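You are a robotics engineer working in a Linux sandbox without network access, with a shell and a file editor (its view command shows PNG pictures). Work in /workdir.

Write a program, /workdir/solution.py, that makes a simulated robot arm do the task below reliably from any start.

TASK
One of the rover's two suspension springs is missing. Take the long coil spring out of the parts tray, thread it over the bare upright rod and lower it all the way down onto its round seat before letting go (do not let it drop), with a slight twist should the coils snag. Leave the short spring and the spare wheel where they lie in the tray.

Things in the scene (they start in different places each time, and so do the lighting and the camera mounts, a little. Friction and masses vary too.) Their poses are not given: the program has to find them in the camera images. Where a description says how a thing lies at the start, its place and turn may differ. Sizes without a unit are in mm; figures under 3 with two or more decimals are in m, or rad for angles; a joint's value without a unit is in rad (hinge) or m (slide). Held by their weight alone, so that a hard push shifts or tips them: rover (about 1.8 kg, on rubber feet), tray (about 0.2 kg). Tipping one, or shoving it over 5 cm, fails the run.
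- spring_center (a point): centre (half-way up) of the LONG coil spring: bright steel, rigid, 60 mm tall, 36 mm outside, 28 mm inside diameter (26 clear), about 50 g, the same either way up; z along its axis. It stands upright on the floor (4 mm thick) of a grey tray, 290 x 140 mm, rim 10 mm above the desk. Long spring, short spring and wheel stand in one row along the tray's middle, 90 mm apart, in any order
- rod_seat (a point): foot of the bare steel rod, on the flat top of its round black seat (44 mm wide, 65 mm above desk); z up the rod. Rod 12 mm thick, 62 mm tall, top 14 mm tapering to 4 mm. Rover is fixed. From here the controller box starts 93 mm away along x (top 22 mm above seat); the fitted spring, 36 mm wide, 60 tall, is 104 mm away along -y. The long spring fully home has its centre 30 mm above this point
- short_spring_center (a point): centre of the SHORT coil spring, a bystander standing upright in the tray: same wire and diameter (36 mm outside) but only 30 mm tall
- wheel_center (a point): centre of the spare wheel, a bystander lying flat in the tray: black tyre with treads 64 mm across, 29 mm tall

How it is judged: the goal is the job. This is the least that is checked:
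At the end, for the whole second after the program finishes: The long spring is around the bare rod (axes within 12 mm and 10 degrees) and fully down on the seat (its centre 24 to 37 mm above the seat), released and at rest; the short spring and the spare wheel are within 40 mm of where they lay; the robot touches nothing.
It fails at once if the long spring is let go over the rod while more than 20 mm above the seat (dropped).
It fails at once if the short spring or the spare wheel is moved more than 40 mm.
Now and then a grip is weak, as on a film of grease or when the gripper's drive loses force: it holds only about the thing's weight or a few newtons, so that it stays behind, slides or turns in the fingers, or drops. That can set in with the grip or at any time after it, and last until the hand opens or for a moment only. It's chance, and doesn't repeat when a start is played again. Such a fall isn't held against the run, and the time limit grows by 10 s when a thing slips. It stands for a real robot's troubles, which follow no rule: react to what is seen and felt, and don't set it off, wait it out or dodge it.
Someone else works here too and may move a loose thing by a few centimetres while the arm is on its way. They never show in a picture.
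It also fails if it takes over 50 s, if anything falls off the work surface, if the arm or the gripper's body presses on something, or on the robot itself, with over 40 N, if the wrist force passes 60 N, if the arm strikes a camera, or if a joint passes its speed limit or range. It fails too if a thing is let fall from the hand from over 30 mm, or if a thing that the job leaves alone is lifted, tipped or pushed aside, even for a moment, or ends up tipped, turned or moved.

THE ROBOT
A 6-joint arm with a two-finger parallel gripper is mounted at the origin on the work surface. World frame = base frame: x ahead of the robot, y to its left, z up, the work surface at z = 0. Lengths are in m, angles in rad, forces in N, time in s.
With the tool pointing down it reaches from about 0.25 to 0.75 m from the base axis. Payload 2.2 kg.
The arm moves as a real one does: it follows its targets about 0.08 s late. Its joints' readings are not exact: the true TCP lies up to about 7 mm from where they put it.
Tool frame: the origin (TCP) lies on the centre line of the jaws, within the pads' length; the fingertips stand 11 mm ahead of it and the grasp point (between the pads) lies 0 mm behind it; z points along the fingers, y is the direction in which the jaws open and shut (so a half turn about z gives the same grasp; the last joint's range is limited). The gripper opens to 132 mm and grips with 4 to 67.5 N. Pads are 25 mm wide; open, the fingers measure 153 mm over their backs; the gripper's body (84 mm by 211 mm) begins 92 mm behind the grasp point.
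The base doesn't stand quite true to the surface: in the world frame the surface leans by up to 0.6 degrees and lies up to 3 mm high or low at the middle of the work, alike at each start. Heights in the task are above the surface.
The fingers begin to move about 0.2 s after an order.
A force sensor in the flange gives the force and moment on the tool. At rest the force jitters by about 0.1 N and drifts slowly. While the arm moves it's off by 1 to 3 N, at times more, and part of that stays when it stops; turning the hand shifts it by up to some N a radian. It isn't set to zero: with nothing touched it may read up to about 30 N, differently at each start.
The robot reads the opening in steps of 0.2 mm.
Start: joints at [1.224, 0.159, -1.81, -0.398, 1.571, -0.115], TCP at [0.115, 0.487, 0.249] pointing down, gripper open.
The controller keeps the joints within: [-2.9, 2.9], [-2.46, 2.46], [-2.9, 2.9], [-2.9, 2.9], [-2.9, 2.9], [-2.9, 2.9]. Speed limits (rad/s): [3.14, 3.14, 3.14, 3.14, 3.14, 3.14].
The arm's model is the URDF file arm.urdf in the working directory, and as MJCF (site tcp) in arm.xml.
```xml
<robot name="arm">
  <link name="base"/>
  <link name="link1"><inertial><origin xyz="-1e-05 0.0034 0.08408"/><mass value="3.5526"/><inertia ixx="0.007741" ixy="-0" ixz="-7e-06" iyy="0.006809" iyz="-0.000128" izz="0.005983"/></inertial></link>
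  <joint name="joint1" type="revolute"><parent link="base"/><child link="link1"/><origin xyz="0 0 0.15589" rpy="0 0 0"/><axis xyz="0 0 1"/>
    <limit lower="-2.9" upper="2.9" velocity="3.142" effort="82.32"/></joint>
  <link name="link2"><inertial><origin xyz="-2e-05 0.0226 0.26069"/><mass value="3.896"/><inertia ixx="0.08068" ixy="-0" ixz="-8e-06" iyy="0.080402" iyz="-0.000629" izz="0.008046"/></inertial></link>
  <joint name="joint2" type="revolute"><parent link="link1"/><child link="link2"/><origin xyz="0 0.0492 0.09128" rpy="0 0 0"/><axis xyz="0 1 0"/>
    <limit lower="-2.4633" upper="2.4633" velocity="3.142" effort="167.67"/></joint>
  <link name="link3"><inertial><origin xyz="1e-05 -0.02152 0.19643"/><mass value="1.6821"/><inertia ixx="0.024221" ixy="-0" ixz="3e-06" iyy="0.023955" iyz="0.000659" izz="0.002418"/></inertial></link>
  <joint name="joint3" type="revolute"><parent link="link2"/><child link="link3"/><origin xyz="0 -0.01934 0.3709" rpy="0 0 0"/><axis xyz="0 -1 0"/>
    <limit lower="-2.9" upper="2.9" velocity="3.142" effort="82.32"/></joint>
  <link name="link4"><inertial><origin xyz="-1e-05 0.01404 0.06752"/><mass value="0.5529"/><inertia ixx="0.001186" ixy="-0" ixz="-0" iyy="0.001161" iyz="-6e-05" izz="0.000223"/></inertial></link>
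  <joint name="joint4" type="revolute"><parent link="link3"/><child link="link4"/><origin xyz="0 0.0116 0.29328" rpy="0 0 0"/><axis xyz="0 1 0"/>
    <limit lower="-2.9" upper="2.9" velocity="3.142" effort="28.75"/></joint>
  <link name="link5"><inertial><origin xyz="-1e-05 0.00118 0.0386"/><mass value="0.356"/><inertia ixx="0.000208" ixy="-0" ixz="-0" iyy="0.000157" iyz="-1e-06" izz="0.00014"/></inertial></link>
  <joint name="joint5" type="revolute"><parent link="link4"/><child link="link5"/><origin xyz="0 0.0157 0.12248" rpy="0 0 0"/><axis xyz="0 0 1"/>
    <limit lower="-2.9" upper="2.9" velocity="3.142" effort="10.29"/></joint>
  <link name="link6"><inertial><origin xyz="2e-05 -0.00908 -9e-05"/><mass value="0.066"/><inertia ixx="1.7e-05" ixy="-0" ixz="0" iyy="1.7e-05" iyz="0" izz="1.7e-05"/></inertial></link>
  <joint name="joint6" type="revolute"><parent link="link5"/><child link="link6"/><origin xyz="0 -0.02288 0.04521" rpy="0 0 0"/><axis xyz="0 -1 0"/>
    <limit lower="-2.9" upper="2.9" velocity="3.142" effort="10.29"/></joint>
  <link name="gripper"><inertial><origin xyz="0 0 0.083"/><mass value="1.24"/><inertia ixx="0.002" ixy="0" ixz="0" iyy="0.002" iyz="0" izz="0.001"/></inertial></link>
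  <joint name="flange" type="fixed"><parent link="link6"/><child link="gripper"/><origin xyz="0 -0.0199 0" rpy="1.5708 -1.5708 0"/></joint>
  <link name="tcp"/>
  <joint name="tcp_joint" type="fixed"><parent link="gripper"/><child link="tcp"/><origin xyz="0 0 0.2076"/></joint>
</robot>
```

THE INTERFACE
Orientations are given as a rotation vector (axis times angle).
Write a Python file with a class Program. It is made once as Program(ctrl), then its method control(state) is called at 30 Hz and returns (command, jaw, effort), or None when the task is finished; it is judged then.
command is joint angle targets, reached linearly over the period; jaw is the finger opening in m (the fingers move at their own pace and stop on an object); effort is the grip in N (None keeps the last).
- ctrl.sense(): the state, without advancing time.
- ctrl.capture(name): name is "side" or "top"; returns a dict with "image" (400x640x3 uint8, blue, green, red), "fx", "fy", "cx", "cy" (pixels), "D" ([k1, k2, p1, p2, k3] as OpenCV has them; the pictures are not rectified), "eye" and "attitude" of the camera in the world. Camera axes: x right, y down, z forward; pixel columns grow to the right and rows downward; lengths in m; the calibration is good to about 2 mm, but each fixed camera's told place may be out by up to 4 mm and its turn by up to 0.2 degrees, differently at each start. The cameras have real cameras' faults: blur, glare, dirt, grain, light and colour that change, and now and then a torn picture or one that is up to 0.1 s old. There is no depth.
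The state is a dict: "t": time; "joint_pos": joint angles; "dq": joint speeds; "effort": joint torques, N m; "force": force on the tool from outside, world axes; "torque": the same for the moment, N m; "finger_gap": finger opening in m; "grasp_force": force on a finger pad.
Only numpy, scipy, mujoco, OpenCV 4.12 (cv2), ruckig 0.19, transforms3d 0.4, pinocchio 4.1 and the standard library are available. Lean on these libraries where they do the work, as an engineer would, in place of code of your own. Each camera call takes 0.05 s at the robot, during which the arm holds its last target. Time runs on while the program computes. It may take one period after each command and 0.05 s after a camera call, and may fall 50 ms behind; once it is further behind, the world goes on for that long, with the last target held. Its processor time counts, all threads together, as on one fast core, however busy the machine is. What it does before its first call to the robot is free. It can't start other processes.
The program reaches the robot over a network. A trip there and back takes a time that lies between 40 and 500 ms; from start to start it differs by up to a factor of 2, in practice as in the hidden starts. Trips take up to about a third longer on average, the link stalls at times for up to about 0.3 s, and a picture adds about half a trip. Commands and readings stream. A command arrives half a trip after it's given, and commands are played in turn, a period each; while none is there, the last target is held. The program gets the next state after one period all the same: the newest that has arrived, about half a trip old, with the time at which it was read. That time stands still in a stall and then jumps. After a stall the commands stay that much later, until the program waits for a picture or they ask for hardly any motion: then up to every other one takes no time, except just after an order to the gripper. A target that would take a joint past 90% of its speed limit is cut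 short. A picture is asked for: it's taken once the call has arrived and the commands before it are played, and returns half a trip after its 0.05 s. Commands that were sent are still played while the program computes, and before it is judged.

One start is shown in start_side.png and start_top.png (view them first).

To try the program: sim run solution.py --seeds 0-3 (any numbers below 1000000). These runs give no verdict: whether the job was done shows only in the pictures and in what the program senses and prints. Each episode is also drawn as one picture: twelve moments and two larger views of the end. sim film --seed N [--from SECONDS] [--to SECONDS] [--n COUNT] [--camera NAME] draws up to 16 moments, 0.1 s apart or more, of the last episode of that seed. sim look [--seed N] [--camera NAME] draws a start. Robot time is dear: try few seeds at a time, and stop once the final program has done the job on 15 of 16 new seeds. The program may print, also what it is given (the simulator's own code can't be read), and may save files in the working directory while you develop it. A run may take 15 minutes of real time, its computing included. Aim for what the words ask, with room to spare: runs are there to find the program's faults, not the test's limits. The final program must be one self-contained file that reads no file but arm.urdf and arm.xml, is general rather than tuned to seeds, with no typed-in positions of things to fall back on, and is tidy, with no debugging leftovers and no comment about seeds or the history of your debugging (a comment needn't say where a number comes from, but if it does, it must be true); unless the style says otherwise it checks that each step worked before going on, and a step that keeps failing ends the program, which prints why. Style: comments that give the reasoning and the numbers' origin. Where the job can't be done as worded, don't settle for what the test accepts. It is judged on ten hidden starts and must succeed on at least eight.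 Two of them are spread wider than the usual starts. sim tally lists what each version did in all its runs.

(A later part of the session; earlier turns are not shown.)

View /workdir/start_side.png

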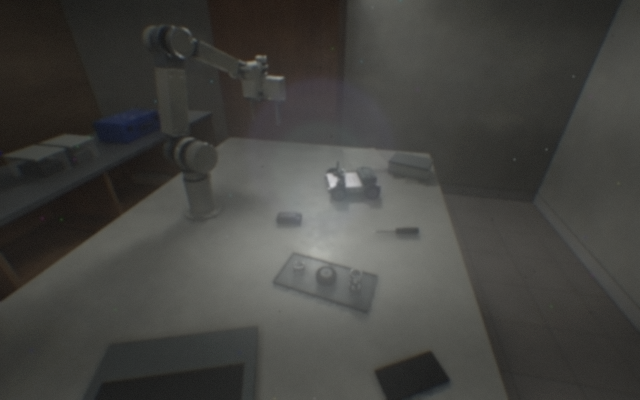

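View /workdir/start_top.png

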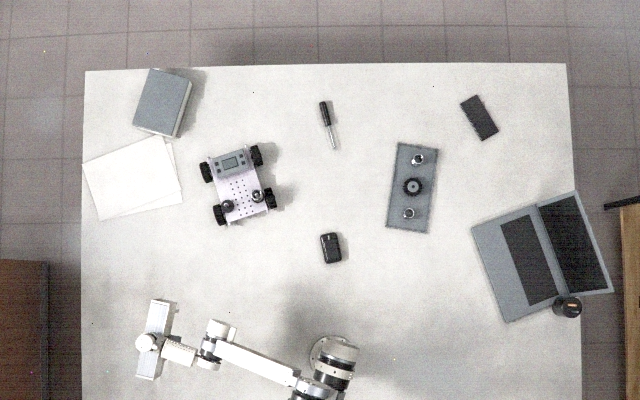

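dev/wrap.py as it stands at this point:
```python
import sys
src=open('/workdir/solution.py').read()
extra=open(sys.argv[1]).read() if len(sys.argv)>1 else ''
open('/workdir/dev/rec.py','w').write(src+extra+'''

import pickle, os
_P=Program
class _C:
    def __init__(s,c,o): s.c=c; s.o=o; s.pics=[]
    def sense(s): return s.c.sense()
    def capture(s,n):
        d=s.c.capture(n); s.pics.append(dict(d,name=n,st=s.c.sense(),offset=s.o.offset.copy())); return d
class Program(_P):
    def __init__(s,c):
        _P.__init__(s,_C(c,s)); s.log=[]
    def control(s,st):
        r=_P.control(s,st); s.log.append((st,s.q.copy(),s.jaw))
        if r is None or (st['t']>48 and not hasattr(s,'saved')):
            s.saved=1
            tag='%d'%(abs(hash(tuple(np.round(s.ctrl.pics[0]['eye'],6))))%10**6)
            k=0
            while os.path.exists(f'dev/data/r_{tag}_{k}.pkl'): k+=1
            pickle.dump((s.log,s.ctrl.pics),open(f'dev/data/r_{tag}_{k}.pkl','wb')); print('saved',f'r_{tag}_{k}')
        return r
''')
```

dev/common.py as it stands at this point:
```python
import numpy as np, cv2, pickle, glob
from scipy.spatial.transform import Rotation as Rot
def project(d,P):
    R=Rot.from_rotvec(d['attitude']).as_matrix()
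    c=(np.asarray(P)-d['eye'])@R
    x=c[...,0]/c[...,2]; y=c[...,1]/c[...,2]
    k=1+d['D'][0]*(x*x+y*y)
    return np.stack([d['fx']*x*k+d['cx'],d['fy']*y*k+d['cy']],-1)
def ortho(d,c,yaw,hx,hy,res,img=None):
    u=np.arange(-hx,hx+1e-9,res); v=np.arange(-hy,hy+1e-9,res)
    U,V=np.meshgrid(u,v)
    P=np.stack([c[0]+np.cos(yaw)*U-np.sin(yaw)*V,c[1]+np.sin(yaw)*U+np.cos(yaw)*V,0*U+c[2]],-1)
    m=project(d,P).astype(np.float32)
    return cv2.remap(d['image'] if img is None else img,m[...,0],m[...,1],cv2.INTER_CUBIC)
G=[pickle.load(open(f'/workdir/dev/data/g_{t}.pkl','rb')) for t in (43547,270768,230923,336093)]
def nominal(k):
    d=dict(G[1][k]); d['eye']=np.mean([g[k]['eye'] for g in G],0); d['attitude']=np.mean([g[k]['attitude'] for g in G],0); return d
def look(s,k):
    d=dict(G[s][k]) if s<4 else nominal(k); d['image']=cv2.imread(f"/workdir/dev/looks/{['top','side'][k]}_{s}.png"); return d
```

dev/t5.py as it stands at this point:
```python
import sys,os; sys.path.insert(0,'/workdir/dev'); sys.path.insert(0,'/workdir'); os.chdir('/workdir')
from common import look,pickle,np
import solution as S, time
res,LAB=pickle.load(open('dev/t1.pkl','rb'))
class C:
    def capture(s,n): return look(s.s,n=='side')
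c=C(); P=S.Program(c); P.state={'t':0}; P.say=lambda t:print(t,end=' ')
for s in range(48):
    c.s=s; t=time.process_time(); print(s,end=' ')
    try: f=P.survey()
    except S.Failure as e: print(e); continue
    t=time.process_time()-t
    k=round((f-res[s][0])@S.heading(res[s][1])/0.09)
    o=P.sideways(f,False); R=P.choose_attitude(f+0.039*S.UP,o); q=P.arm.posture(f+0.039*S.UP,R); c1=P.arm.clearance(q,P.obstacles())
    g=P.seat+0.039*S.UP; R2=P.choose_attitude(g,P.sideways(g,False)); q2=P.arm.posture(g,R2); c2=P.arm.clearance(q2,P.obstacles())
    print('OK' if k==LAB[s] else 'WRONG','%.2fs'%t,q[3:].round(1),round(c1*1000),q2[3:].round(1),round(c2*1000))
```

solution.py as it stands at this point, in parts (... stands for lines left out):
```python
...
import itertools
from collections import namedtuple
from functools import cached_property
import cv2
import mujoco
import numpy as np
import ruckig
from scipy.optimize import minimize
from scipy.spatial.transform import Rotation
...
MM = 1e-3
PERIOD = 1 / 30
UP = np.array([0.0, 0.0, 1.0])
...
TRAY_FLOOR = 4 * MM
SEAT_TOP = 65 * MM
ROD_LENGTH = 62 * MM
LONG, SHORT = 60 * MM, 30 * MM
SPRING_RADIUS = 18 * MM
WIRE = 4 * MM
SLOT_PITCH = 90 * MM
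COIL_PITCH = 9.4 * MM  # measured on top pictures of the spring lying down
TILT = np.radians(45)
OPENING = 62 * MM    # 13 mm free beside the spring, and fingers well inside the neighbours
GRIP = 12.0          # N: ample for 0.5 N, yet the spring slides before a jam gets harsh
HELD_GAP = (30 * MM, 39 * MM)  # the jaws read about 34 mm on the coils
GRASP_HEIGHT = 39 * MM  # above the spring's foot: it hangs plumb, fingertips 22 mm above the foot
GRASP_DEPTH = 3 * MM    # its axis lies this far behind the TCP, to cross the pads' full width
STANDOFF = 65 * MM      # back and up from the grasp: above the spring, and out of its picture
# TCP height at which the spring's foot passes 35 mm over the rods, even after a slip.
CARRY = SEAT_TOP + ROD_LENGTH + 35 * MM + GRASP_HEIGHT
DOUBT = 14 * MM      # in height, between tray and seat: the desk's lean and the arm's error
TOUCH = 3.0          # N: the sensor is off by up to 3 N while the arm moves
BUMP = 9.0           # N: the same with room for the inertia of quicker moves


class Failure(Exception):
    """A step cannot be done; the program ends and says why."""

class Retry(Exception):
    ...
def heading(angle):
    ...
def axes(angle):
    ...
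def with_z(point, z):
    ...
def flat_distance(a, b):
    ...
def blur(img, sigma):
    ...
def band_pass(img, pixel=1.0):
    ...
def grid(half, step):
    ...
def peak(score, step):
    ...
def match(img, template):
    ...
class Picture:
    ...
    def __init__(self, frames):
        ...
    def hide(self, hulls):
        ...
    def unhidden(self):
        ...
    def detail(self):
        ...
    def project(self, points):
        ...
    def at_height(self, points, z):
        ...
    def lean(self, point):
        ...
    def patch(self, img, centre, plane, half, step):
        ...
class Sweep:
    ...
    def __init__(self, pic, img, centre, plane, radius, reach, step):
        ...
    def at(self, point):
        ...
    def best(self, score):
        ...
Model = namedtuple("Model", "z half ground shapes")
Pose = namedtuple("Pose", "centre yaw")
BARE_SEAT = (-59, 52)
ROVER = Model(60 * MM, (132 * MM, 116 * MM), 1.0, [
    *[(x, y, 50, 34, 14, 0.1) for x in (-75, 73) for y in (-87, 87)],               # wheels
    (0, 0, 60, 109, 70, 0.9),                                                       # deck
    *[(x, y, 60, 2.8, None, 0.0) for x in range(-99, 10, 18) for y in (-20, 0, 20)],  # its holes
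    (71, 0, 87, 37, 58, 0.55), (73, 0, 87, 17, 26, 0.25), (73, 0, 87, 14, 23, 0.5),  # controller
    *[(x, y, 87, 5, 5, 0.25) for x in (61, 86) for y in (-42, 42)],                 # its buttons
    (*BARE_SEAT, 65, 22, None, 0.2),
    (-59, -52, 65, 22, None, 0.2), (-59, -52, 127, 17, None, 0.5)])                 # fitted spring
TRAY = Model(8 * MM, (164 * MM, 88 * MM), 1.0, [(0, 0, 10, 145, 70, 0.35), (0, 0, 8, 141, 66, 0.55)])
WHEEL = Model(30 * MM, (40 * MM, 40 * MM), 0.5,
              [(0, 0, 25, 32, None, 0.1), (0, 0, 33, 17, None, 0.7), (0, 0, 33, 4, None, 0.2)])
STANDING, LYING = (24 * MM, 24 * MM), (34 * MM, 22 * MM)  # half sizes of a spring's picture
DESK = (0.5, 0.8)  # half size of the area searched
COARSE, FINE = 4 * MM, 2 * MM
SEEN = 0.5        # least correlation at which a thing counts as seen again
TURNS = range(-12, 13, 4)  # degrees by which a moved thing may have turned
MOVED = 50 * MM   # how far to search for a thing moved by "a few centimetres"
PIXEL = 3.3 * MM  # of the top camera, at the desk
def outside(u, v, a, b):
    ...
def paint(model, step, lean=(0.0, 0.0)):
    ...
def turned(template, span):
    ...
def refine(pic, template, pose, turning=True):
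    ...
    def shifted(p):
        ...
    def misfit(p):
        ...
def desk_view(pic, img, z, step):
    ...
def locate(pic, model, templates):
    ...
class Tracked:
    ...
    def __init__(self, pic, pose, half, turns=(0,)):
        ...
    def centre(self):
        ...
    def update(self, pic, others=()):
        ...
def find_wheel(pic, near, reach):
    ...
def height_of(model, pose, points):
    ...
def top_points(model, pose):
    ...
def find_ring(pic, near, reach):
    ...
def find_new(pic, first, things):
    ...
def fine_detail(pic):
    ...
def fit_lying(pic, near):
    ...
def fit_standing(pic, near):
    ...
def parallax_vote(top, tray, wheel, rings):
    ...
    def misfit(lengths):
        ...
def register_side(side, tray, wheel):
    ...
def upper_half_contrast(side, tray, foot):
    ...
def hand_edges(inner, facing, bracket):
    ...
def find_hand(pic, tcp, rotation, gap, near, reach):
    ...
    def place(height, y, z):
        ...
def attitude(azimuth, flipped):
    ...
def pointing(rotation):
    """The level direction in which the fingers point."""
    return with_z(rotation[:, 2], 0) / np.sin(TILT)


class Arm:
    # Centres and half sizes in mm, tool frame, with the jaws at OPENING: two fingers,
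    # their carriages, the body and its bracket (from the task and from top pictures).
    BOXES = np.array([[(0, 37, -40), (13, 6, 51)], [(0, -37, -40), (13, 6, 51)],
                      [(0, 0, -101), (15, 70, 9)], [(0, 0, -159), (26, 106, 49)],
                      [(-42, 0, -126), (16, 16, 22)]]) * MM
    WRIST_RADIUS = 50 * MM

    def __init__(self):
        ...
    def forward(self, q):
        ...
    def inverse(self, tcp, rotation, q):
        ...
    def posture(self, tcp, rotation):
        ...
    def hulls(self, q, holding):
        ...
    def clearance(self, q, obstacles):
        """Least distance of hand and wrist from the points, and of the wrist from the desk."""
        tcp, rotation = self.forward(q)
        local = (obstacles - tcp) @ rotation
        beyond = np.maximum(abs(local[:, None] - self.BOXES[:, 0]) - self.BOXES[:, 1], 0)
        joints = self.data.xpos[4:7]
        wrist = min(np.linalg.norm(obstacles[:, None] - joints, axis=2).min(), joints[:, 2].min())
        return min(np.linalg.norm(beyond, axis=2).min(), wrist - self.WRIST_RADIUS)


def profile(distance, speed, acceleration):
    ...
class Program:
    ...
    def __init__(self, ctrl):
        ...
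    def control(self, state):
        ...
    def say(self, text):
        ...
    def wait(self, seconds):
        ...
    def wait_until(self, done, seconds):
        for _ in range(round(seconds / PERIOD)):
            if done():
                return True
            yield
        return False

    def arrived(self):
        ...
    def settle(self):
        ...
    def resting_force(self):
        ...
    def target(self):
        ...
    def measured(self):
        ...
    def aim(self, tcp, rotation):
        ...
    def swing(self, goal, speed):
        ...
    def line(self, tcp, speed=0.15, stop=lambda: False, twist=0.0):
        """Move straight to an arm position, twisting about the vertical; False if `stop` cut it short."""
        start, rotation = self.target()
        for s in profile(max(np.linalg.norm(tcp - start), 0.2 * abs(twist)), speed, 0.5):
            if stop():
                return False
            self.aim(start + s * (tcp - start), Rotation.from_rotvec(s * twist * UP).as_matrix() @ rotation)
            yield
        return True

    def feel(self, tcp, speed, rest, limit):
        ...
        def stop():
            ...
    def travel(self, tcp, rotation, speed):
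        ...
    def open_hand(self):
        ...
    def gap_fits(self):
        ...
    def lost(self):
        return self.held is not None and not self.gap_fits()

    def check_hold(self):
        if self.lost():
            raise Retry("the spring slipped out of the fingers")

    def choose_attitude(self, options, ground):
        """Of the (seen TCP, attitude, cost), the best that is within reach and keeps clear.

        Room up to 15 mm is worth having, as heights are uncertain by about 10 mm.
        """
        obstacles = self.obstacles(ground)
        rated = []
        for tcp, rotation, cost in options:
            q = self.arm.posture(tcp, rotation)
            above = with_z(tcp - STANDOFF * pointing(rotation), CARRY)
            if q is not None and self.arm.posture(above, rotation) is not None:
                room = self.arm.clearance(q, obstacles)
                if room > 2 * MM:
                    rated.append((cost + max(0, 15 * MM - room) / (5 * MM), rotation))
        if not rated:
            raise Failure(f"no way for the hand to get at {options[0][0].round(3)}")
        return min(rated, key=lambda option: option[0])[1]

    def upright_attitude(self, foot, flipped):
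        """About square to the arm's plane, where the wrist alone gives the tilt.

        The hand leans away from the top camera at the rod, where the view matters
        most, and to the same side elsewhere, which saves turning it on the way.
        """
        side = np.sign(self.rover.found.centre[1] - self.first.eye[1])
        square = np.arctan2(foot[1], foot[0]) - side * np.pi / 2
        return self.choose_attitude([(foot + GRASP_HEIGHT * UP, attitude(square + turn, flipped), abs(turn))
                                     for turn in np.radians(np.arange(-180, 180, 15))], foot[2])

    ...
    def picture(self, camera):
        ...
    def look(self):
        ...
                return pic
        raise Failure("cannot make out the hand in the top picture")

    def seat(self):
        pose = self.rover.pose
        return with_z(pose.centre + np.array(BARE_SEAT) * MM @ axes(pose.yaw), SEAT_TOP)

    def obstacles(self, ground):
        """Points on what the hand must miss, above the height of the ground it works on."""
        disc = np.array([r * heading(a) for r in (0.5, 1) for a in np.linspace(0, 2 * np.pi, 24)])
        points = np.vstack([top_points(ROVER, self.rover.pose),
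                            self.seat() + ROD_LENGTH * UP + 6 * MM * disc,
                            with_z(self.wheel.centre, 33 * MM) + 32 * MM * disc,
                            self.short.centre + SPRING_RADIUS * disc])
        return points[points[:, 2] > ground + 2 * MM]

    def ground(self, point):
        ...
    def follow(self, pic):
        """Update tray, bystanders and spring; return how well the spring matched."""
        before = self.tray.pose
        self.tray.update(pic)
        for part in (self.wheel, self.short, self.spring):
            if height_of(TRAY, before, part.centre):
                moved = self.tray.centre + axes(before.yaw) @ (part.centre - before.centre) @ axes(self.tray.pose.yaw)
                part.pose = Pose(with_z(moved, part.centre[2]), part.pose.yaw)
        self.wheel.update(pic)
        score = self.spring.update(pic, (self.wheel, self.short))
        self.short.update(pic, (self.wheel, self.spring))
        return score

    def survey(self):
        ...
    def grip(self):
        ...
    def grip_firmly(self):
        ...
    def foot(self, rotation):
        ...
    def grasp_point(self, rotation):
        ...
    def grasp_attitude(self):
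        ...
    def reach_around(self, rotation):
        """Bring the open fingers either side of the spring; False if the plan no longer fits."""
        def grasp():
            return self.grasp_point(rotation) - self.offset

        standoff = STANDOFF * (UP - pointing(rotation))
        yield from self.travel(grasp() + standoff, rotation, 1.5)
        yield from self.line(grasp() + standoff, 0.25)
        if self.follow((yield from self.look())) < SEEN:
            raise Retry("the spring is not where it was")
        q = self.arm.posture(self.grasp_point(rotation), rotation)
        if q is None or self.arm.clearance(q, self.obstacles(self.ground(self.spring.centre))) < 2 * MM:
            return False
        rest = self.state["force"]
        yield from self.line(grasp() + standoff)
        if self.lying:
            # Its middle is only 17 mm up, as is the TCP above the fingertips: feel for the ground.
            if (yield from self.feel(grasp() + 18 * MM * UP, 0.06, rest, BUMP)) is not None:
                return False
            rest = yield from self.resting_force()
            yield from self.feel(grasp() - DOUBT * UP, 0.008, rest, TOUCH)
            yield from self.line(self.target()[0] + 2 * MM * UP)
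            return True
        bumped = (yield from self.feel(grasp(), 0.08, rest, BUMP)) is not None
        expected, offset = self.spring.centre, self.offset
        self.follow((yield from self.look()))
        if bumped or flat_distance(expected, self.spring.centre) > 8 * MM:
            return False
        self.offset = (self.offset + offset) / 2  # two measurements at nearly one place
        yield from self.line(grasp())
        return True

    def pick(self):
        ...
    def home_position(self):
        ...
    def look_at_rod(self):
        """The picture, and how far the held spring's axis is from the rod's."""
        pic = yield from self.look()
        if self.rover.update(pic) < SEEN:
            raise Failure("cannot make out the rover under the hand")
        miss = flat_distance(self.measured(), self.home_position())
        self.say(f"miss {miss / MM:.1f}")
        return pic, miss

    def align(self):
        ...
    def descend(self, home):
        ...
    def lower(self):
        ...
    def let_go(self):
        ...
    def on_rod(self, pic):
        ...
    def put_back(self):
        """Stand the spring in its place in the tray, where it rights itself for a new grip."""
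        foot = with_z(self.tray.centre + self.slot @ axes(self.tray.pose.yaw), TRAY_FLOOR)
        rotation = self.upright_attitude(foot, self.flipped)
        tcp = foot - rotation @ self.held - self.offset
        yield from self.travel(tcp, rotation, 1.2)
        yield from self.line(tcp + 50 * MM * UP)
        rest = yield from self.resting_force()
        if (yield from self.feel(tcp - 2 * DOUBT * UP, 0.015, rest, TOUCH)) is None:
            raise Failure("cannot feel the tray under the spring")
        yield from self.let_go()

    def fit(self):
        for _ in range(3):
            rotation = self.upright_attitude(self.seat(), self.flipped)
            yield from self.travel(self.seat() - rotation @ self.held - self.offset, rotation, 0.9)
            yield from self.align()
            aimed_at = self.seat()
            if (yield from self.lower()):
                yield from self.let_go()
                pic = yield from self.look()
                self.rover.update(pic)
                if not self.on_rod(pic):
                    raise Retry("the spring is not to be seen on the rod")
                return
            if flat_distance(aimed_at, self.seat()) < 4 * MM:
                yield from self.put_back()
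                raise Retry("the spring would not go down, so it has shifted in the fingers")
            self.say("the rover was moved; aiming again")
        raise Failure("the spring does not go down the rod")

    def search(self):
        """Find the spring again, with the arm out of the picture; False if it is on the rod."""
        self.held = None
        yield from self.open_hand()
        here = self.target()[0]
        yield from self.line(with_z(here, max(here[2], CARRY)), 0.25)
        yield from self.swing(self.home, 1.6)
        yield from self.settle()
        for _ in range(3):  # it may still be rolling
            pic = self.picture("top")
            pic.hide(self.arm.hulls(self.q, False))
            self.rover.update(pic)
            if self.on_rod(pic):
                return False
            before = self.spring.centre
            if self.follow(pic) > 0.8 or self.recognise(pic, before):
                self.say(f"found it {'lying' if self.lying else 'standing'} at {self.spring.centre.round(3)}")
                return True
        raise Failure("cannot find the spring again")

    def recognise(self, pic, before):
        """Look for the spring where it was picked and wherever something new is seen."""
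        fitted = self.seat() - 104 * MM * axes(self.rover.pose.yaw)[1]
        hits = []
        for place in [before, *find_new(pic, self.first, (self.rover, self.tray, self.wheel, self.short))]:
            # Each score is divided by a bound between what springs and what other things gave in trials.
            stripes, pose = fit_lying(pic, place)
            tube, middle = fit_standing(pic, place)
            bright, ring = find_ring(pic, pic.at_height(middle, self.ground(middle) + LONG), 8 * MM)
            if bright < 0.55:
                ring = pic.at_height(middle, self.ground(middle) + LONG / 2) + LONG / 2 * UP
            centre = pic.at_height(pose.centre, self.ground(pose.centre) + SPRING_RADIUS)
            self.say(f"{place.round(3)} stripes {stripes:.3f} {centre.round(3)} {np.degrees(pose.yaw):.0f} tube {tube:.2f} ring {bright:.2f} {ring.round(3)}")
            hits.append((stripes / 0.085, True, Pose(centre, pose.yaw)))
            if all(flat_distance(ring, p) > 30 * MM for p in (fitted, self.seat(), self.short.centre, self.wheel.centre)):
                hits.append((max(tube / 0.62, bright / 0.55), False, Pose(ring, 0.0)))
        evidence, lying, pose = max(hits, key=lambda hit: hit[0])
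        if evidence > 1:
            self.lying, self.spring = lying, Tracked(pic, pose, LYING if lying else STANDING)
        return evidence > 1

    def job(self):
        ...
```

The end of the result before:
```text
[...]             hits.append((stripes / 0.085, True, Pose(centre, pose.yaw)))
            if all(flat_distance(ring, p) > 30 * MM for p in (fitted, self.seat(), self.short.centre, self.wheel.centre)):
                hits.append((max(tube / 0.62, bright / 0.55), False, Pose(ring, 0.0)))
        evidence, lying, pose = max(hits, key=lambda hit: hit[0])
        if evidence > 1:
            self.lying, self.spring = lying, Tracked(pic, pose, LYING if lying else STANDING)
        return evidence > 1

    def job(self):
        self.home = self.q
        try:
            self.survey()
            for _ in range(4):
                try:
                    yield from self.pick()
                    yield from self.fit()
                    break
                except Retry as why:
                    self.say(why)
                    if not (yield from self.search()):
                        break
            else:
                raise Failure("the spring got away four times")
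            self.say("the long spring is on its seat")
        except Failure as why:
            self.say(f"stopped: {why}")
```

```bash
cd /workdir; python - <<'E'
s=open('solution.py').read()
def cut(a,b,new):
    global s
    i=s.index(a); j=s.index(b,i) if b else len(s); s=s[:i]+new+s[j:]
def rep(a,b,n=1):
    global s
    assert s.count(a)==n,(s.count(a),a); s=s.replace(a,b)
rep("    WRIST_RADIUS = 50 * MM\n","    WRIST_RADIUS, BASE_RADIUS = 50 * MM, 70 * MM  # generous, by the pictures\n")
rep("and of the wrist from the desk.","and of the wrist from desk and base.")
rep("joints[:, 2].min())\n","joints[:, 2].min(),\n                    np.hypot(joints[:, 0], joints[:, 1]).min() - self.BASE_RADIUS)\n")
cut("    def choose_attitude(","    def upright_attitude(",'''    def room(self, tcp, rotation, obstacles):
        """Least clearance at a seen TCP and on the way in to it; negative if out of reach."""
        back = tcp - STANDOFF * pointing(rotation)
        poses = [self.arm.posture(p, rotation) for p in (tcp, back + STANDOFF * UP, with_z(back, CARRY))]
        if any(q is None for q in poses):
            return -1.0
        return min(self.arm.clearance(q, obstacles) for q in poses)

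    def choose_attitude(self, options, ground):
        """Of the (seen TCP, attitude, cost), the cheapest once lack of room is priced in.

        Room counts up to 15 mm, which covers the errors in height and place.
        """
        obstacles = self.obstacles(ground)
        best, least = None, np.inf
        for tcp, rotation, cost in sorted(options, key=lambda option: option[2]):
            if cost < least and (room := self.room(tcp, rotation, obstacles)) > LEAST_ROOM:
                cost += max(0, 15 * MM - room) / (5 * MM)
                if cost < least:
                    best, least = rotation, cost
        if best is None:
            raise Failure(f"no way for the hand to get at {options[0][0].round(3)}")
        return best

''')
rep("TOUCH = 3.0 ","LEAST_ROOM = 2 * MM  # between the hand's outline and anything it must miss\nTOUCH = 3.0 ")
cut("        q = self.arm.posture(self.grasp_point(rotation), rotation)\n","            return False\n        rest","""        obstacles = self.obstacles(self.ground(self.spring.centre))
        if self.room(self.grasp_point(rotation), rotation, obstacles) <= LEAST_ROOM:
""")
rep('''"""Update tray, bystanders and spring; return how well the spring matched."""
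''','''"""Update everything that someone may have moved; return how well the spring matched."""
        self.rover.update(pic)
''')
rep('''            self.rover.update(pic)
            if self.on_rod(pic):
                return False
            before = self.spring.centre
            if self.follow(pic) > 0.8 or self.recognise(pic, before):''','''            before = self.spring.centre
            unchanged = self.follow(pic) > 0.8
            if self.on_rod(pic):
                return False
            if self.recognise(pic, before) or unchanged:''')
rep("        foot = with_z(self.tray.centre + self.slot @ axes(self.tray.pose.yaw), TRAY_FLOOR)\n","        foot = self.place_in_tray()\n")
rep("    def obstacles(self","    def place_in_tray(self):\n        return with_z(self.tray.centre + self.slot @ axes(self.tray.pose.yaw), TRAY_FLOOR)\n\n    def obstacles(self")
rep('''        hits = []
        for place in [before, *find_new(pic, self.first, (self.rover, self.tray, self.wheel, self.short))]:
''','''        places = [before, *find_new(pic, self.first, (self.rover, self.tray, self.wheel, self.short))]
        if flat_distance(before, self.place_in_tray()) > 10 * MM:
            places.append(self.place_in_tray() + LONG / 2 * UP)  # standing there, it is nothing new
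        hits = []
        for place in places:
''')
rep("self.ground(middle) + LONG), 8 * MM)","self.ground(middle) + LONG), 12 * MM)")
open('solution.py','w').write(s)
E
cat > dev/faults.py <<'E'

_B=Program
class Program(_B):
    def fault(self):
        tag=abs(hash(tuple(np.round(self.first.eye,6))))%10**6
        return {893683:'slid',109986:'off',33601:'far',623173:'behind'}.get(tag)
    n=0
    def grasp_point(self,R):
        return _B.grasp_point(self,R)+(0.022*UP if self.fault()=='slid' and self.n==0 else 0)
    def pick(self):
        yield from _B.pick(self)
        self.n+=1
        if self.n>1: return
        f=self.fault(); print('FAULT',f); R=self.target()[1]
        if f=='slid': self.held=self.held+R.T@(0.022*UP)
        if f=='off': self.held=self.held+R.T@(0.0100*pointing(R))
        if f=='far': self.held=self.held+R.T@(0.016*pointing(R))
        if f=='behind': self.jaw=0.045
E
python dev/wrap.py dev/faults.py; timeout 3000 sim run dev/rec.py --seeds 10,11,12,14 | grep -v "track \|drawn\|hand "
```

```bash
cd /workdir; for s in $(seq 48 119); do for c in top side; do f=$(sim look --seed $s --camera $c | sed 's/picture: //'); mv $f dev/looks/${c}_$s.png; done; done; cat > dev/t7.py <<'E'
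import sys,os; sys.path.insert(0,'/workdir/dev'); sys.path.insert(0,'/workdir'); os.chdir('/workdir')
from common import look,pickle,np
import solution as S, time
class C:
    def capture(s,n): return look(s.s,n=='side')
c=C(); P=S.Program(c); P.state={'t':0}; P.say=lambda t:print(t,end=' ')
for s in range(48,120):
    c.s=s; print(s,end=' ')
    try: P.survey()
    except S.Failure as e: print(e); continue
    R=P.grasp_attitude(); g=P.grasp_point(R); q=P.arm.posture(g,R); c1=P.room(g,R,P.obstacles(0.004))
    R2=P.upright_attitude(P.seat(),False); g2=P.seat()+0.039*S.UP; q2=P.arm.posture(g2,R2); c2=P.room(g2,R2,P.obstacles(0.065))
    print('r %.2f %.2f'%(np.hypot(*g[:2]),np.hypot(*g2[:2])),q[2:].round(1),round(c1*1000),q2[2:].round(1),round(c2*1000))
E
python dev/t7.py
```

```text
seed 10: ran (33.22 s, 1.87 s of it while the program computed)
  peaks (forces smoothed over 0.04 s; joint_speed as a share of its limit): {'wrist_N': 23.35, 'joint_speed': 0.48}
  printed:
      0.0 s  rover 0.70 tray 0.68 wheel 0.87
      0.0 s  votes [-6.5 -1.2]
     11.3 s  gap 0.034776 12.000134956324473
    FAULT slid
     15.5 s  miss 1.5
     18.1 s  miss 0.7
     21.9 s  stopped 23.1 [-3.74556999  1.74276318 23.92460885]
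     23.8 s  miss 1.5
     23.8 s  the coils snag; easing off with a twist
     26.6 s  stopped 21.7 [-3.85998929  2.2941126  24.68668212]
     28.5 s  miss 0.4
     28.5 s  final ring 0.54 [-1.4  2.4 60. ]
     31.6 s  final ring 0.70 [-1.4  2.4 60. ]
     31.6 s  the long spring is on its seat
    saved r_893683_1
seed 11: stopped at 50.00 s: out of time (50.0 s, 2.77 s of it while the program computed)
  peaks (forces smoothed over 0.04 s; joint_speed as a share of its limit): {'wrist_N': 14.62, 'joint_speed': 0.5}
  printed:
      0.0 s  rover 0.72 tray 0.70 wheel 0.85
      0.0 s  votes [9.6 5.9]
     10.2 s  gap 0.034587 11.998662652113126
    FAULT off
     14.1 s  miss 3.5
     16.5 s  miss 0.1
     19.4 s  stopped 45.3 [2.08903328 3.71575909 0.65986107]
     20.9 s  stopped 46.0 [-0.64892213 -0.22800562  2.99703073]
     22.4 s  stopped 44.9 [ 3.62291687  1.82571    -1.4900995 ]
     24.2 s  stopped 32.4 [ 3.25561459  1.94747311 -1.33968005]
     33.7 s  the spring would not go down, so it has shifted in the fingers
     36.6 s  final ring 0.21 [ -0.4 -12.4  60. ]
     36.6 s  [0.567 0.165 0.064] stripes 0.062 [0.561 0.161 0.022] 0 tube 0.78 ring 0.74 [0.567 0.159 0.064]
     36.6 s  [0.568 0.158 0.03 ] stripes 0.060 [0.562 0.161 0.022] 5 tube 0.78 ring 0.74 [0.566 0.16  0.064]
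     36.6 s  [0.388 0.112 0.03 ] stripes 0.038 [0.395 0.125 0.022] 90 tube 0.38 ring 0.11 [0.383 0.125 0.064]
     36.6 s  [0.844 0.416 0.03 ] stripes 0.015 [0.869 0.423 0.018] 160 tube 0.32 ring 0.04 [0.855 0.417 0.06 ]
     36.6 s  found it standing at [0.567 0.159 0.064]
     46.6 s  gap 0.034209 11.994817803497426
    saved r_109986_1
seed 12: stopped at 50.00 s: out of time (50.0 s, 2.13 s of it while the program computed)
  peaks (forces smoothed over 0.04 s; joint_speed as a share of its limit): {'wrist_N': 17.89, 'joint_speed': 0.47}
  printed:
      0.0 s  rover 0.67 tray 0.65 wheel 0.84
      0.0 s  votes [4.6 0.5]
      9.7 s  gap 0.034398000000000005 11.98059333645233
    FAULT far
     13.8 s  miss 3.5
     16.1 s  miss 0.5
     18.3 s  stopped 62.6 [ 3.73430591e-03 -1.08607089e+00  4.69691200e+00]
     20.0 s  stopped 55.0 [ 2.55121518 -2.75464201 -1.81292573]
     21.7 s  stopped 48.8 [ 4.87630209 -3.8075527  -1.93265619]
     22.6 s  miss 0.5
     22.6 s  the coils snag; easing off with a twist
     26.0 s  stopped 26.8 [ 1.61335523 -6.66449955  3.9573095 ]
     27.6 s  miss 4.7
     27.6 s  the coils snag; easing off with a twist
     32.1 s  stopped 9.0 [ 2.68625443 -4.39001913  1.61175848]
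     33.3 s  miss 5.2
     33.3 s  the coils snag; easing off with a twist
     37.1 s  stopped 3.7 [-1.22887034 -1.08188913  9.24489801]
     38.8 s  miss 10.3
    saved r_33601_1
     48.6 s  the spring would not go down, so it has shifted in the fingers
seed 14: ran (44.1 s, 3.1 s of it while the program computed)
  peaks (forces smoothed over 0.04 s; joint_speed as a share of its limit): {'wrist_N': 12.05, 'joint_speed': 0.51}
  printed:
      0.0 s  rover 0.65 tray 0.70 wheel 0.88
      0.0 s  votes [-12.3  -7.1]
     10.6 s  gap 0.034965 11.969251315895235
    FAULT behind
     11.0 s  the spring slipped out of the fingers
     14.6 s  final ring 0.14 [  3.4 -12.4  60. ]
     14.6 s  [ 0.558 -0.134  0.064] stripes 0.088 [ 0.56  -0.144  0.022] 100 tube 0.75 ring 0.86 [ 0.557 -0.135  0.064]
     14.6 s  [ 0.418 -0.8    0.03 ] stripes 0.030 [ 0.399 -0.831  0.018] 5 tube 0.32 ring 0.37 [ 0.436 -0.784  0.06 ]
     14.6 s  [ 0.358 -0.8    0.03 ] stripes 0.026 [ 0.363 -0.83   0.018] 170 tube 0.27 ring 0.28 [ 0.341 -0.824  0.06 ]
     14.6 s  [ 0.558 -0.138  0.03 ] stripes 0.085 [ 0.56  -0.144  0.022] 100 tube 0.75 ring 0.86 [ 0.557 -0.135  0.064]
     14.6 s  found it standing at [ 0.557 -0.135  0.064]
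     24.5 s  gap 0.034965 11.988704599844056
     28.8 s  miss 3.9
     31.3 s  miss 0.8
     37.7 s  stopped 1.6 [-2.74045553 -1.34630903 12.48869671]
     39.5 s  miss 1.3
     42.5 s  final ring 0.59 [ 2.6  0.4 60. ]
     42.5 s  the long spring is on its seat
    saved r_623173_1
4 run
```

```text
48 rover 0.64 tray 0.68 wheel 0.87 votes [-19.5  -3.2] r 0.70 0.59 [-1.1 -0.3  2.3  1.1] 16 [-1.6 -0.4  2.3  1.1] 25
49 rover 0.65 tray 0.60 wheel 0.85 votes [21.4  1. ] r 0.64 0.49 [-1.5 -0.4  2.3  1.1] 15 [-1.9 -0.5  2.3  1. ] 23
50 rover 0.59 tray 0.68 wheel 0.83 votes [-7.2 -6.4] r 0.51 0.61 [-1.9 -0.6  2.3  1. ] 24 [-1.5 -0.3  2.3  1.1] 25
51 rover 0.66 tray 0.73 wheel 0.89 votes [19.3  1. ] r 0.60 0.66 [-1.6 -0.7  0.8 -1.3] 14 [-1.4 -0.5  0.8 -1.3] 25
52 rover 0.70 tray 0.78 wheel 0.91 votes [-20.1  -2.3] r 0.50 0.67 [-2.  -0.9  0.8 -1.3] 16 [-1.3 -0.5  0.8 -1.3] 25
53 rover 0.63 tray 0.65 wheel 0.87 votes [-21.1  -7.1] r 0.65 0.58 [-1.4 -0.6  0.8 -1.3] 15 [-1.7 -0.6  0.8 -1.3] 25
54 rover 0.72 tray 0.76 wheel 0.91 votes [-25.   -4.3] r 0.54 0.59 [-1.6 -0.4  0.9 -1. ] 15 [-1.6 -0.6  0.8 -1.3] 25
55 rover 0.63 tray 0.61 wheel 0.90 votes [16.8  4.9] r 0.48 0.71 [-2.1 -1.   0.8 -1.2] 16 [-1.1 -0.4  0.8 -1.3] 25
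56 rover 0.64 tray 0.72 wheel 0.83 votes [-17.6  -6.7] r 0.58 0.63 [-1.7 -0.5  2.3  1.1] 16 [-1.5 -0.3  2.3  1.1] 25
57 rover 0.68 tray 0.59 wheel 0.86 votes [5.4 7.4] r 0.45 0.60 [-2.1 -0.7  2.2  0.9] 28 [-1.5 -0.3  2.3  1.1] 25
58 rover 0.64 tray 0.75 wheel 0.87 votes [-10.2  -6.4] r 0.58 0.65 [-1.7 -0.8  0.8 -1.3] 16 [-1.4 -0.5  0.8 -1.3] 25
59 rover 0.62 tray 0.48 wheel 0.84 votes [11.5 -1.8] r 0.48 0.51 [-2.1 -1.   0.8 -1.2] 33 [-2.  -0.7  0.8 -1.3] 25
60 rover 0.63 tray 0.69 wheel 0.87 votes [26.5  5.6] r 0.56 0.46 [-1.8 -0.8  0.8 -1.3] 21 [-2.1 -0.8  0.8 -1.2] 25
61 rover 0.59 tray 0.71 wheel 0.87 votes [-9.5 -3.8] r 0.42 0.45 [-2.3 -1.1  0.8 -1.2] 28 [-2.1 -0.8  0.8 -1.2] 25
62 rover 0.69 tray 0.77 wheel 0.91 votes [-30.3  -5.8] r 0.57 0.70 [-1.5 -0.4  0.9 -1. ] 18 [-1.1 -0.4  0.8 -1.3] 25
63 rover 0.67 tray 0.71 wheel 0.91 votes [24.2  5.2] r 0.71 0.62 [-1.1 -0.5  0.8 -1.3] 29 [-1.5 -0.6  0.8 -1.3] 25
64 rover 0.61 tray 0.58 wheel 0.87 votes [16.8  3.5] r 0.58 0.54 [-1.7 -0.8  0.8 -1.3] 16 [-1.8 -0.7  0.8 -1.3] 25
65 rover 0.57 tray 0.60 wheel 0.87 votes [26.   5.1] r 0.61 0.66 [-1.6 -0.7  0.8 -1.3] 26 [-1.4 -0.5  0.8 -1.3] 25
66 rover 0.62 tray 0.66 wheel 0.80 votes [-28.   -2.4] r 0.72 0.50 [-1.1 -0.4  0.8 -1.3] 18 [-2.  -0.7  0.8 -1.2] 25
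67 rover 0.63 tray 0.74 wheel 0.86 votes [-15.1  -5.6] r 0.67 0.49 [-1.3 -0.6  0.8 -1.3] 16 [-2.  -0.8  0.8 -1.2] 25
68 rover 0.59 tray 0.66 wheel 0.81 votes [-14.2  -3.2] r 0.69 0.45 [-1.2 -0.3  2.3  1.1] 16 [-2.1 -0.5  2.2  0.9] 25
69 rover 0.56 tray 0.63 wheel 0.85 votes [11.9  7.6] r 0.51 0.49 [-1.9 -0.6  2.3  1. ] 17 [-2.  -0.5  2.3  1. ] 25
70 rover 0.65 tray 0.70 wheel 0.87 votes [-17.   -5.9] r 0.59 0.45 [-1.7 -0.5  2.3  1.1] 20 [-2.1 -0.5  2.2  0.9] 25
71 rover 0.63 tray 0.72 wheel 0.83 votes [6.7 4.5] r 0.42 0.57 [-2.2 -0.7  2.2  0.9] 29 [-1.7 -0.4  2.3  1. ] 23
72 rover 0.58 tray 0.55 wheel 0.85 votes [25.1  7.7] r 0.69 0.63 [-1.3 -0.5  0.8 -1.3] 30 [-1.5 -0.5  0.8 -1.3] 25
73 rover 0.70 tray 0.76 wheel 0.91 votes [12.2 -0.4] r 0.60 0.56 [-1.6 -0.8  0.8 -1.3] 14 [-1.8 -0.7  0.8 -1.3] 25
74 rover 0.60 tray 0.61 wheel 0.86 votes [-16.8  -6. ] r 0.57 0.62 [-1.7 -0.8  0.8 -1.3] 24 [-1.5 -0.6  0.8 -1.3] 25
75 rover 0.61 tray 0.73 wheel 0.86 votes [-9.8 -6.6] r 0.69 0.52 [-1.2 -0.3  2.3  1.1] 26 [-1.8 -0.4  2.3  1. ] 25
76 rover 0.63 tray 0.67 wheel 0.75 votes [12.1  6.2] r 0.54 0.44 [-1.8 -0.6  2.3  1. ] 29 [-2.1 -0.5  2.2  0.9] 25
77 rover 0.64 tray 0.66 wheel 0.90 votes [-18.9  -6.5] r 0.65 0.53 [-1.4 -0.6  0.8 -1.3] 27 [-1.9 -0.7  0.8 -1.3] 25
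78 rover 0.62 tray 0.63 wheel 0.86 votes [-13.2  -6.3] r 0.58 0.44 [-1.7 -0.8  0.8 -1.3] 18 [-2.2 -0.8  0.8 -1.2] 25
79 rover 0.68 tray 0.78 wheel 0.89 votes [17.2  4.1] r 0.56 0.57 [-1.8 -0.8  0.8 -1.3] 17 [-1.7 -0.6  0.8 -1.3] 25
80 rover 0.63 tray 0.61 wheel 0.90 votes [-24.4  -4.7] r 0.68 0.51 [-1.3 -0.6  0.8 -1.3] 33 [-2.  -0.7  0.8 -1.3] 25
81 rover 0.65 tray 0.62 wheel 0.87 votes [18.8  1.3] r 0.59 0.60 [-1.7 -0.8  0.8 -1.3] 14 [-1.6 -0.6  0.8 -1.3] 25
82 rover 0.61 tray 0.64 wheel 0.87 votes [-12.7  -4.9] r 0.47 0.49 [-2.1 -1.   0.8 -1.2] 16 [-2.  -0.8  0.8 -1.2] 25
83 rover 0.69 tray 0.71 wheel 0.85 votes [-12.2  -6.5] r 0.54 0.45 [-1.8 -0.6  2.3  1. ] 20 [-2.1 -0.5  2.2  0.9] 25
84 rover 0.60 tray 0.71 wheel 0.86 votes [14.7  4. ] r 0.53 0.56 [-1.8 -0.6  2.3  1. ] 15 [-1.7 -0.4  2.3  1. ] 25
85 rover 0.69 tray 0.72 wheel 0.90 votes [21.   6.2] r 0.42 0.60 [-2.3 -1.1  0.8 -1.2] 19 [-1.6 -0.6  0.8 -1.3] 25
86 rover 0.68 tray 0.68 wheel 0.82 votes [8.9 5.2] r 0.49 0.47 [-2.  -0.7  2.3  1. ] 28 [-2.  -0.5  2.3  0.9] 25
87 rover 0.66 tray 0.66 wheel 0.83 votes [-14.8  -4.6] r 0.63 0.55 [-1.5 -0.7  0.8 -1.3] 16 [-1.8 -0.7  0.8 -1.3] 25
88 rover 0.63 tray 0.67 wheel 0.88 votes [-20.4  -4.6] r 0.51 0.61 [-2.  -0.9  0.8 -1.3] 16 [-1.6 -0.6  0.8 -1.3] 25
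89 rover 0.59 tray 0.60 wheel 0.85 votes [-6.4 -7. ] r 0.46 0.71 [-2.1 -1.   0.8 -1.2] 18 [-1.1 -0.4  0.8 -1.3] 25
90 rover 0.68 tray 0.72 wheel 0.90 votes [-14.8  -4.5] r 0.53 0.58 [-1.9 -0.6  2.3  1. ] 20 [-1.6 -0.4  2.3  1. ] 25
91 rover 0.71 tray 0.62 wheel 0.79 votes [15.   5.4] r 0.64 0.54 [-1.4 -0.4  2.3  1.1] 30 [-1.8 -0.4  2.3  1. ] 24
92 rover 0.71 tray 0.76 wheel 0.91 votes [15.2  6.1] r 0.43 0.61 [-2.2 -1.   0.8 -1.2] 19 [-1.6 -0.6  0.8 -1.3] 25
93 rover 0.70 tray 0.70 wheel 0.83 votes [-18.3  -4.4] r 0.56 0.63 [-1.8 -0.8  0.8 -1.3] 13 [-1.5 -0.5  0.8 -1.3] 25
94 rover 0.62 tray 0.67 wheel 0.88 votes [28.3  4.8] r 0.63 0.62 [-1.5 -0.7  0.8 -1.3] 16 [-1.5 -0.6  0.8 -1.3] 25
95 rover 0.63 tray 0.79 wheel 0.90 votes [-24.9   0.1] r 0.64 0.65 [-1.5 -0.7  0.8 -1.3] 16 [-1.4 -0.5  0.8 -1.3] 25
96 rover 0.69 tray 0.69 wheel 0.80 votes [-7.3 -4.8] r 0.60 0.45 [-1.6 -0.5  2.3  1.1] 15 [-2.1 -0.5  2.2  0.9] 25
97 rover 0.55 tray 0.68 wheel 0.83 votes [-16.3  -5.6] r 0.61 0.62 [-1.5 -0.5  2.3  1.1] 32 [-1.5 -0.3  2.3  1.1] 25
98 rover 0.64 tray 0.72 wheel 0.82 votes [-23.2  -8.4] r 0.49 0.45 [-2.1 -1.   0.8 -1.2] 28 [-2.1 -0.8  0.8 -1.2] 25
99 rover 0.62 tray 0.74 wheel 0.88 votes [-17.8  -4.7] r 0.53 0.53 [-1.7 -0.5  0.9 -1. ] 13 [-1.9 -0.7  0.8 -1.3] 25
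100 rover 0.71 tray 0.68 wheel 0.88 votes [-10.8  -5.3] r 0.70 0.58 [-1.2 -0.3  2.3  1.1] 15 [-1.6 -0.4  2.3  1. ] 25
101 rover 0.65 tray 0.69 wheel 0.86 votes [-21.9  -3.7] r 0.62 0.65 [-1.6 -0.7  0.8 -1.3] 15 [-1.4 -0.5  0.8 -1.3] 25
102 rover 0.69 tray 0.73 wheel 0.86 votes [4.8 5.3] r 0.51 0.59 [-1.9 -0.6  2.3  1. ] 17 [-1.6 -0.4  2.3  1.1] 25
103 rover 0.59 tray 0.61 wheel 0.89 votes [-26.   -4.6] r 0.72 0.60 [-1.1 -0.4  0.8 -1.3] 19 [-1.6 -0.6  0.8 -1.3] 25
104 rover 0.68 tray 0.70 wheel 0.84 votes [18.2  4.9] r 0.71 0.71 [-1.1 -0.3  2.3  1.1] 15 [-1.1 -0.1  2.3  1.1] 23
105 rover 0.72 tray 0.74 wheel 0.84 votes [-18.2  -4.6] r 0.67 0.46 [-1.3 -0.4  2.3  1.1] 28 [-2.  -0.5  2.2  0.9] 25
106 rover 0.62 tray 0.73 wheel 0.79 votes [9.8 5.9] r 0.49 0.64 [-2.1 -1.   0.8 -1.2] 30 [-1.5 -0.5  0.8 -1.3] 25
107 rover 0.62 tray 0.74 wheel 0.91 votes [-2.2 -2.9] r 0.57 0.64 [-1.7 -0.6  2.3  1. ] 14 [-1.4 -0.3  2.3  1.1] 25
108 rover 0.70 tray 0.70 wheel 0.85 votes [-5.9 -3.1] r 0.52 0.61 [-1.9 -0.6  2.3  1. ] 16 [-1.5 -0.3  2.3  1.1] 25
109 rover 0.67 tray 0.71 wheel 0.88 votes [16.2  2.2] r 0.61 0.69 [-1.6 -0.7  0.8 -1.3] 15 [-1.2 -0.4  0.8 -1.3] 25
110 rover 0.66 tray 0.71 wheel 0.87 votes [20.3 -0.2] r 0.67 0.59 [-1.3 -0.6  0.8 -1.3] 14 [-1.6 -0.6  0.8 -1.3] 25
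111 rover 0.69 tray 0.79 wheel 0.89 votes [1.9 4.9] r 0.49 0.43 [-1.8 -0.3  2.2  0.7] 18 [-2.1 -0.5  2.2  0.9] 25
112 rover 0.72 tray 0.77 wheel 0.90 votes [10.1  2. ] r 0.57 0.47 [-1.7 -0.6  2.3  1. ] 18 [-2.  -0.5  2.2  0.9] 25
113 rover 0.65 tray 0.65 wheel 0.83 votes [12.3  6.5] r 0.51 0.51 [-1.9 -0.6  2.3  1. ] 27 [-1.9 -0.4  2.3  1. ] 23
114 rover 0.54 tray 0.59 wheel 0.77 votes [25.8  4.5] r 0.64 0.48 [-1.5 -0.7  0.8 -1.3] 16 [-2.  -0.8  0.8 -1.2] 25
115 rover 0.62 tray 0.68 wheel 0.84 votes [-21.1  -5.4] r 0.55 0.47 [-1.8 -0.8  0.8 -1.3] 14 [-2.1 -0.8  0.8 -1.2] 25
116 rover 0.57 tray 0.70 wheel 0.80 votes [19.2  4.9] r 0.64 0.58 [-1.4 -0.4  2.3  1.1] 15 [-1.6 -0.4  2.3  1. ] 25
117 rover 0.65 tray 0.64 wheel 0.81 votes [11.   1.7] r 0.46 0.67 [-2.1 -0.7  2.3  0.9] 15 [-1.3 -0.2  2.3  1.1] 25
118 rover 0.63 tray 0.65 wheel 0.87 votes [27.4  2.2] r 0.71 0.58 [-1.1 -0.5  0.8 -1.3] 26 [-1.7 -0.6  0.8 -1.3] 25
119 rover 0.70 tray 0.75 wheel 0.87 votes [-7.6 -6.2] r 0.50 0.71 [-2.  -0.6  2.3  1. ] 28 [-1.  -0.1  2.3  1.1] 24
```

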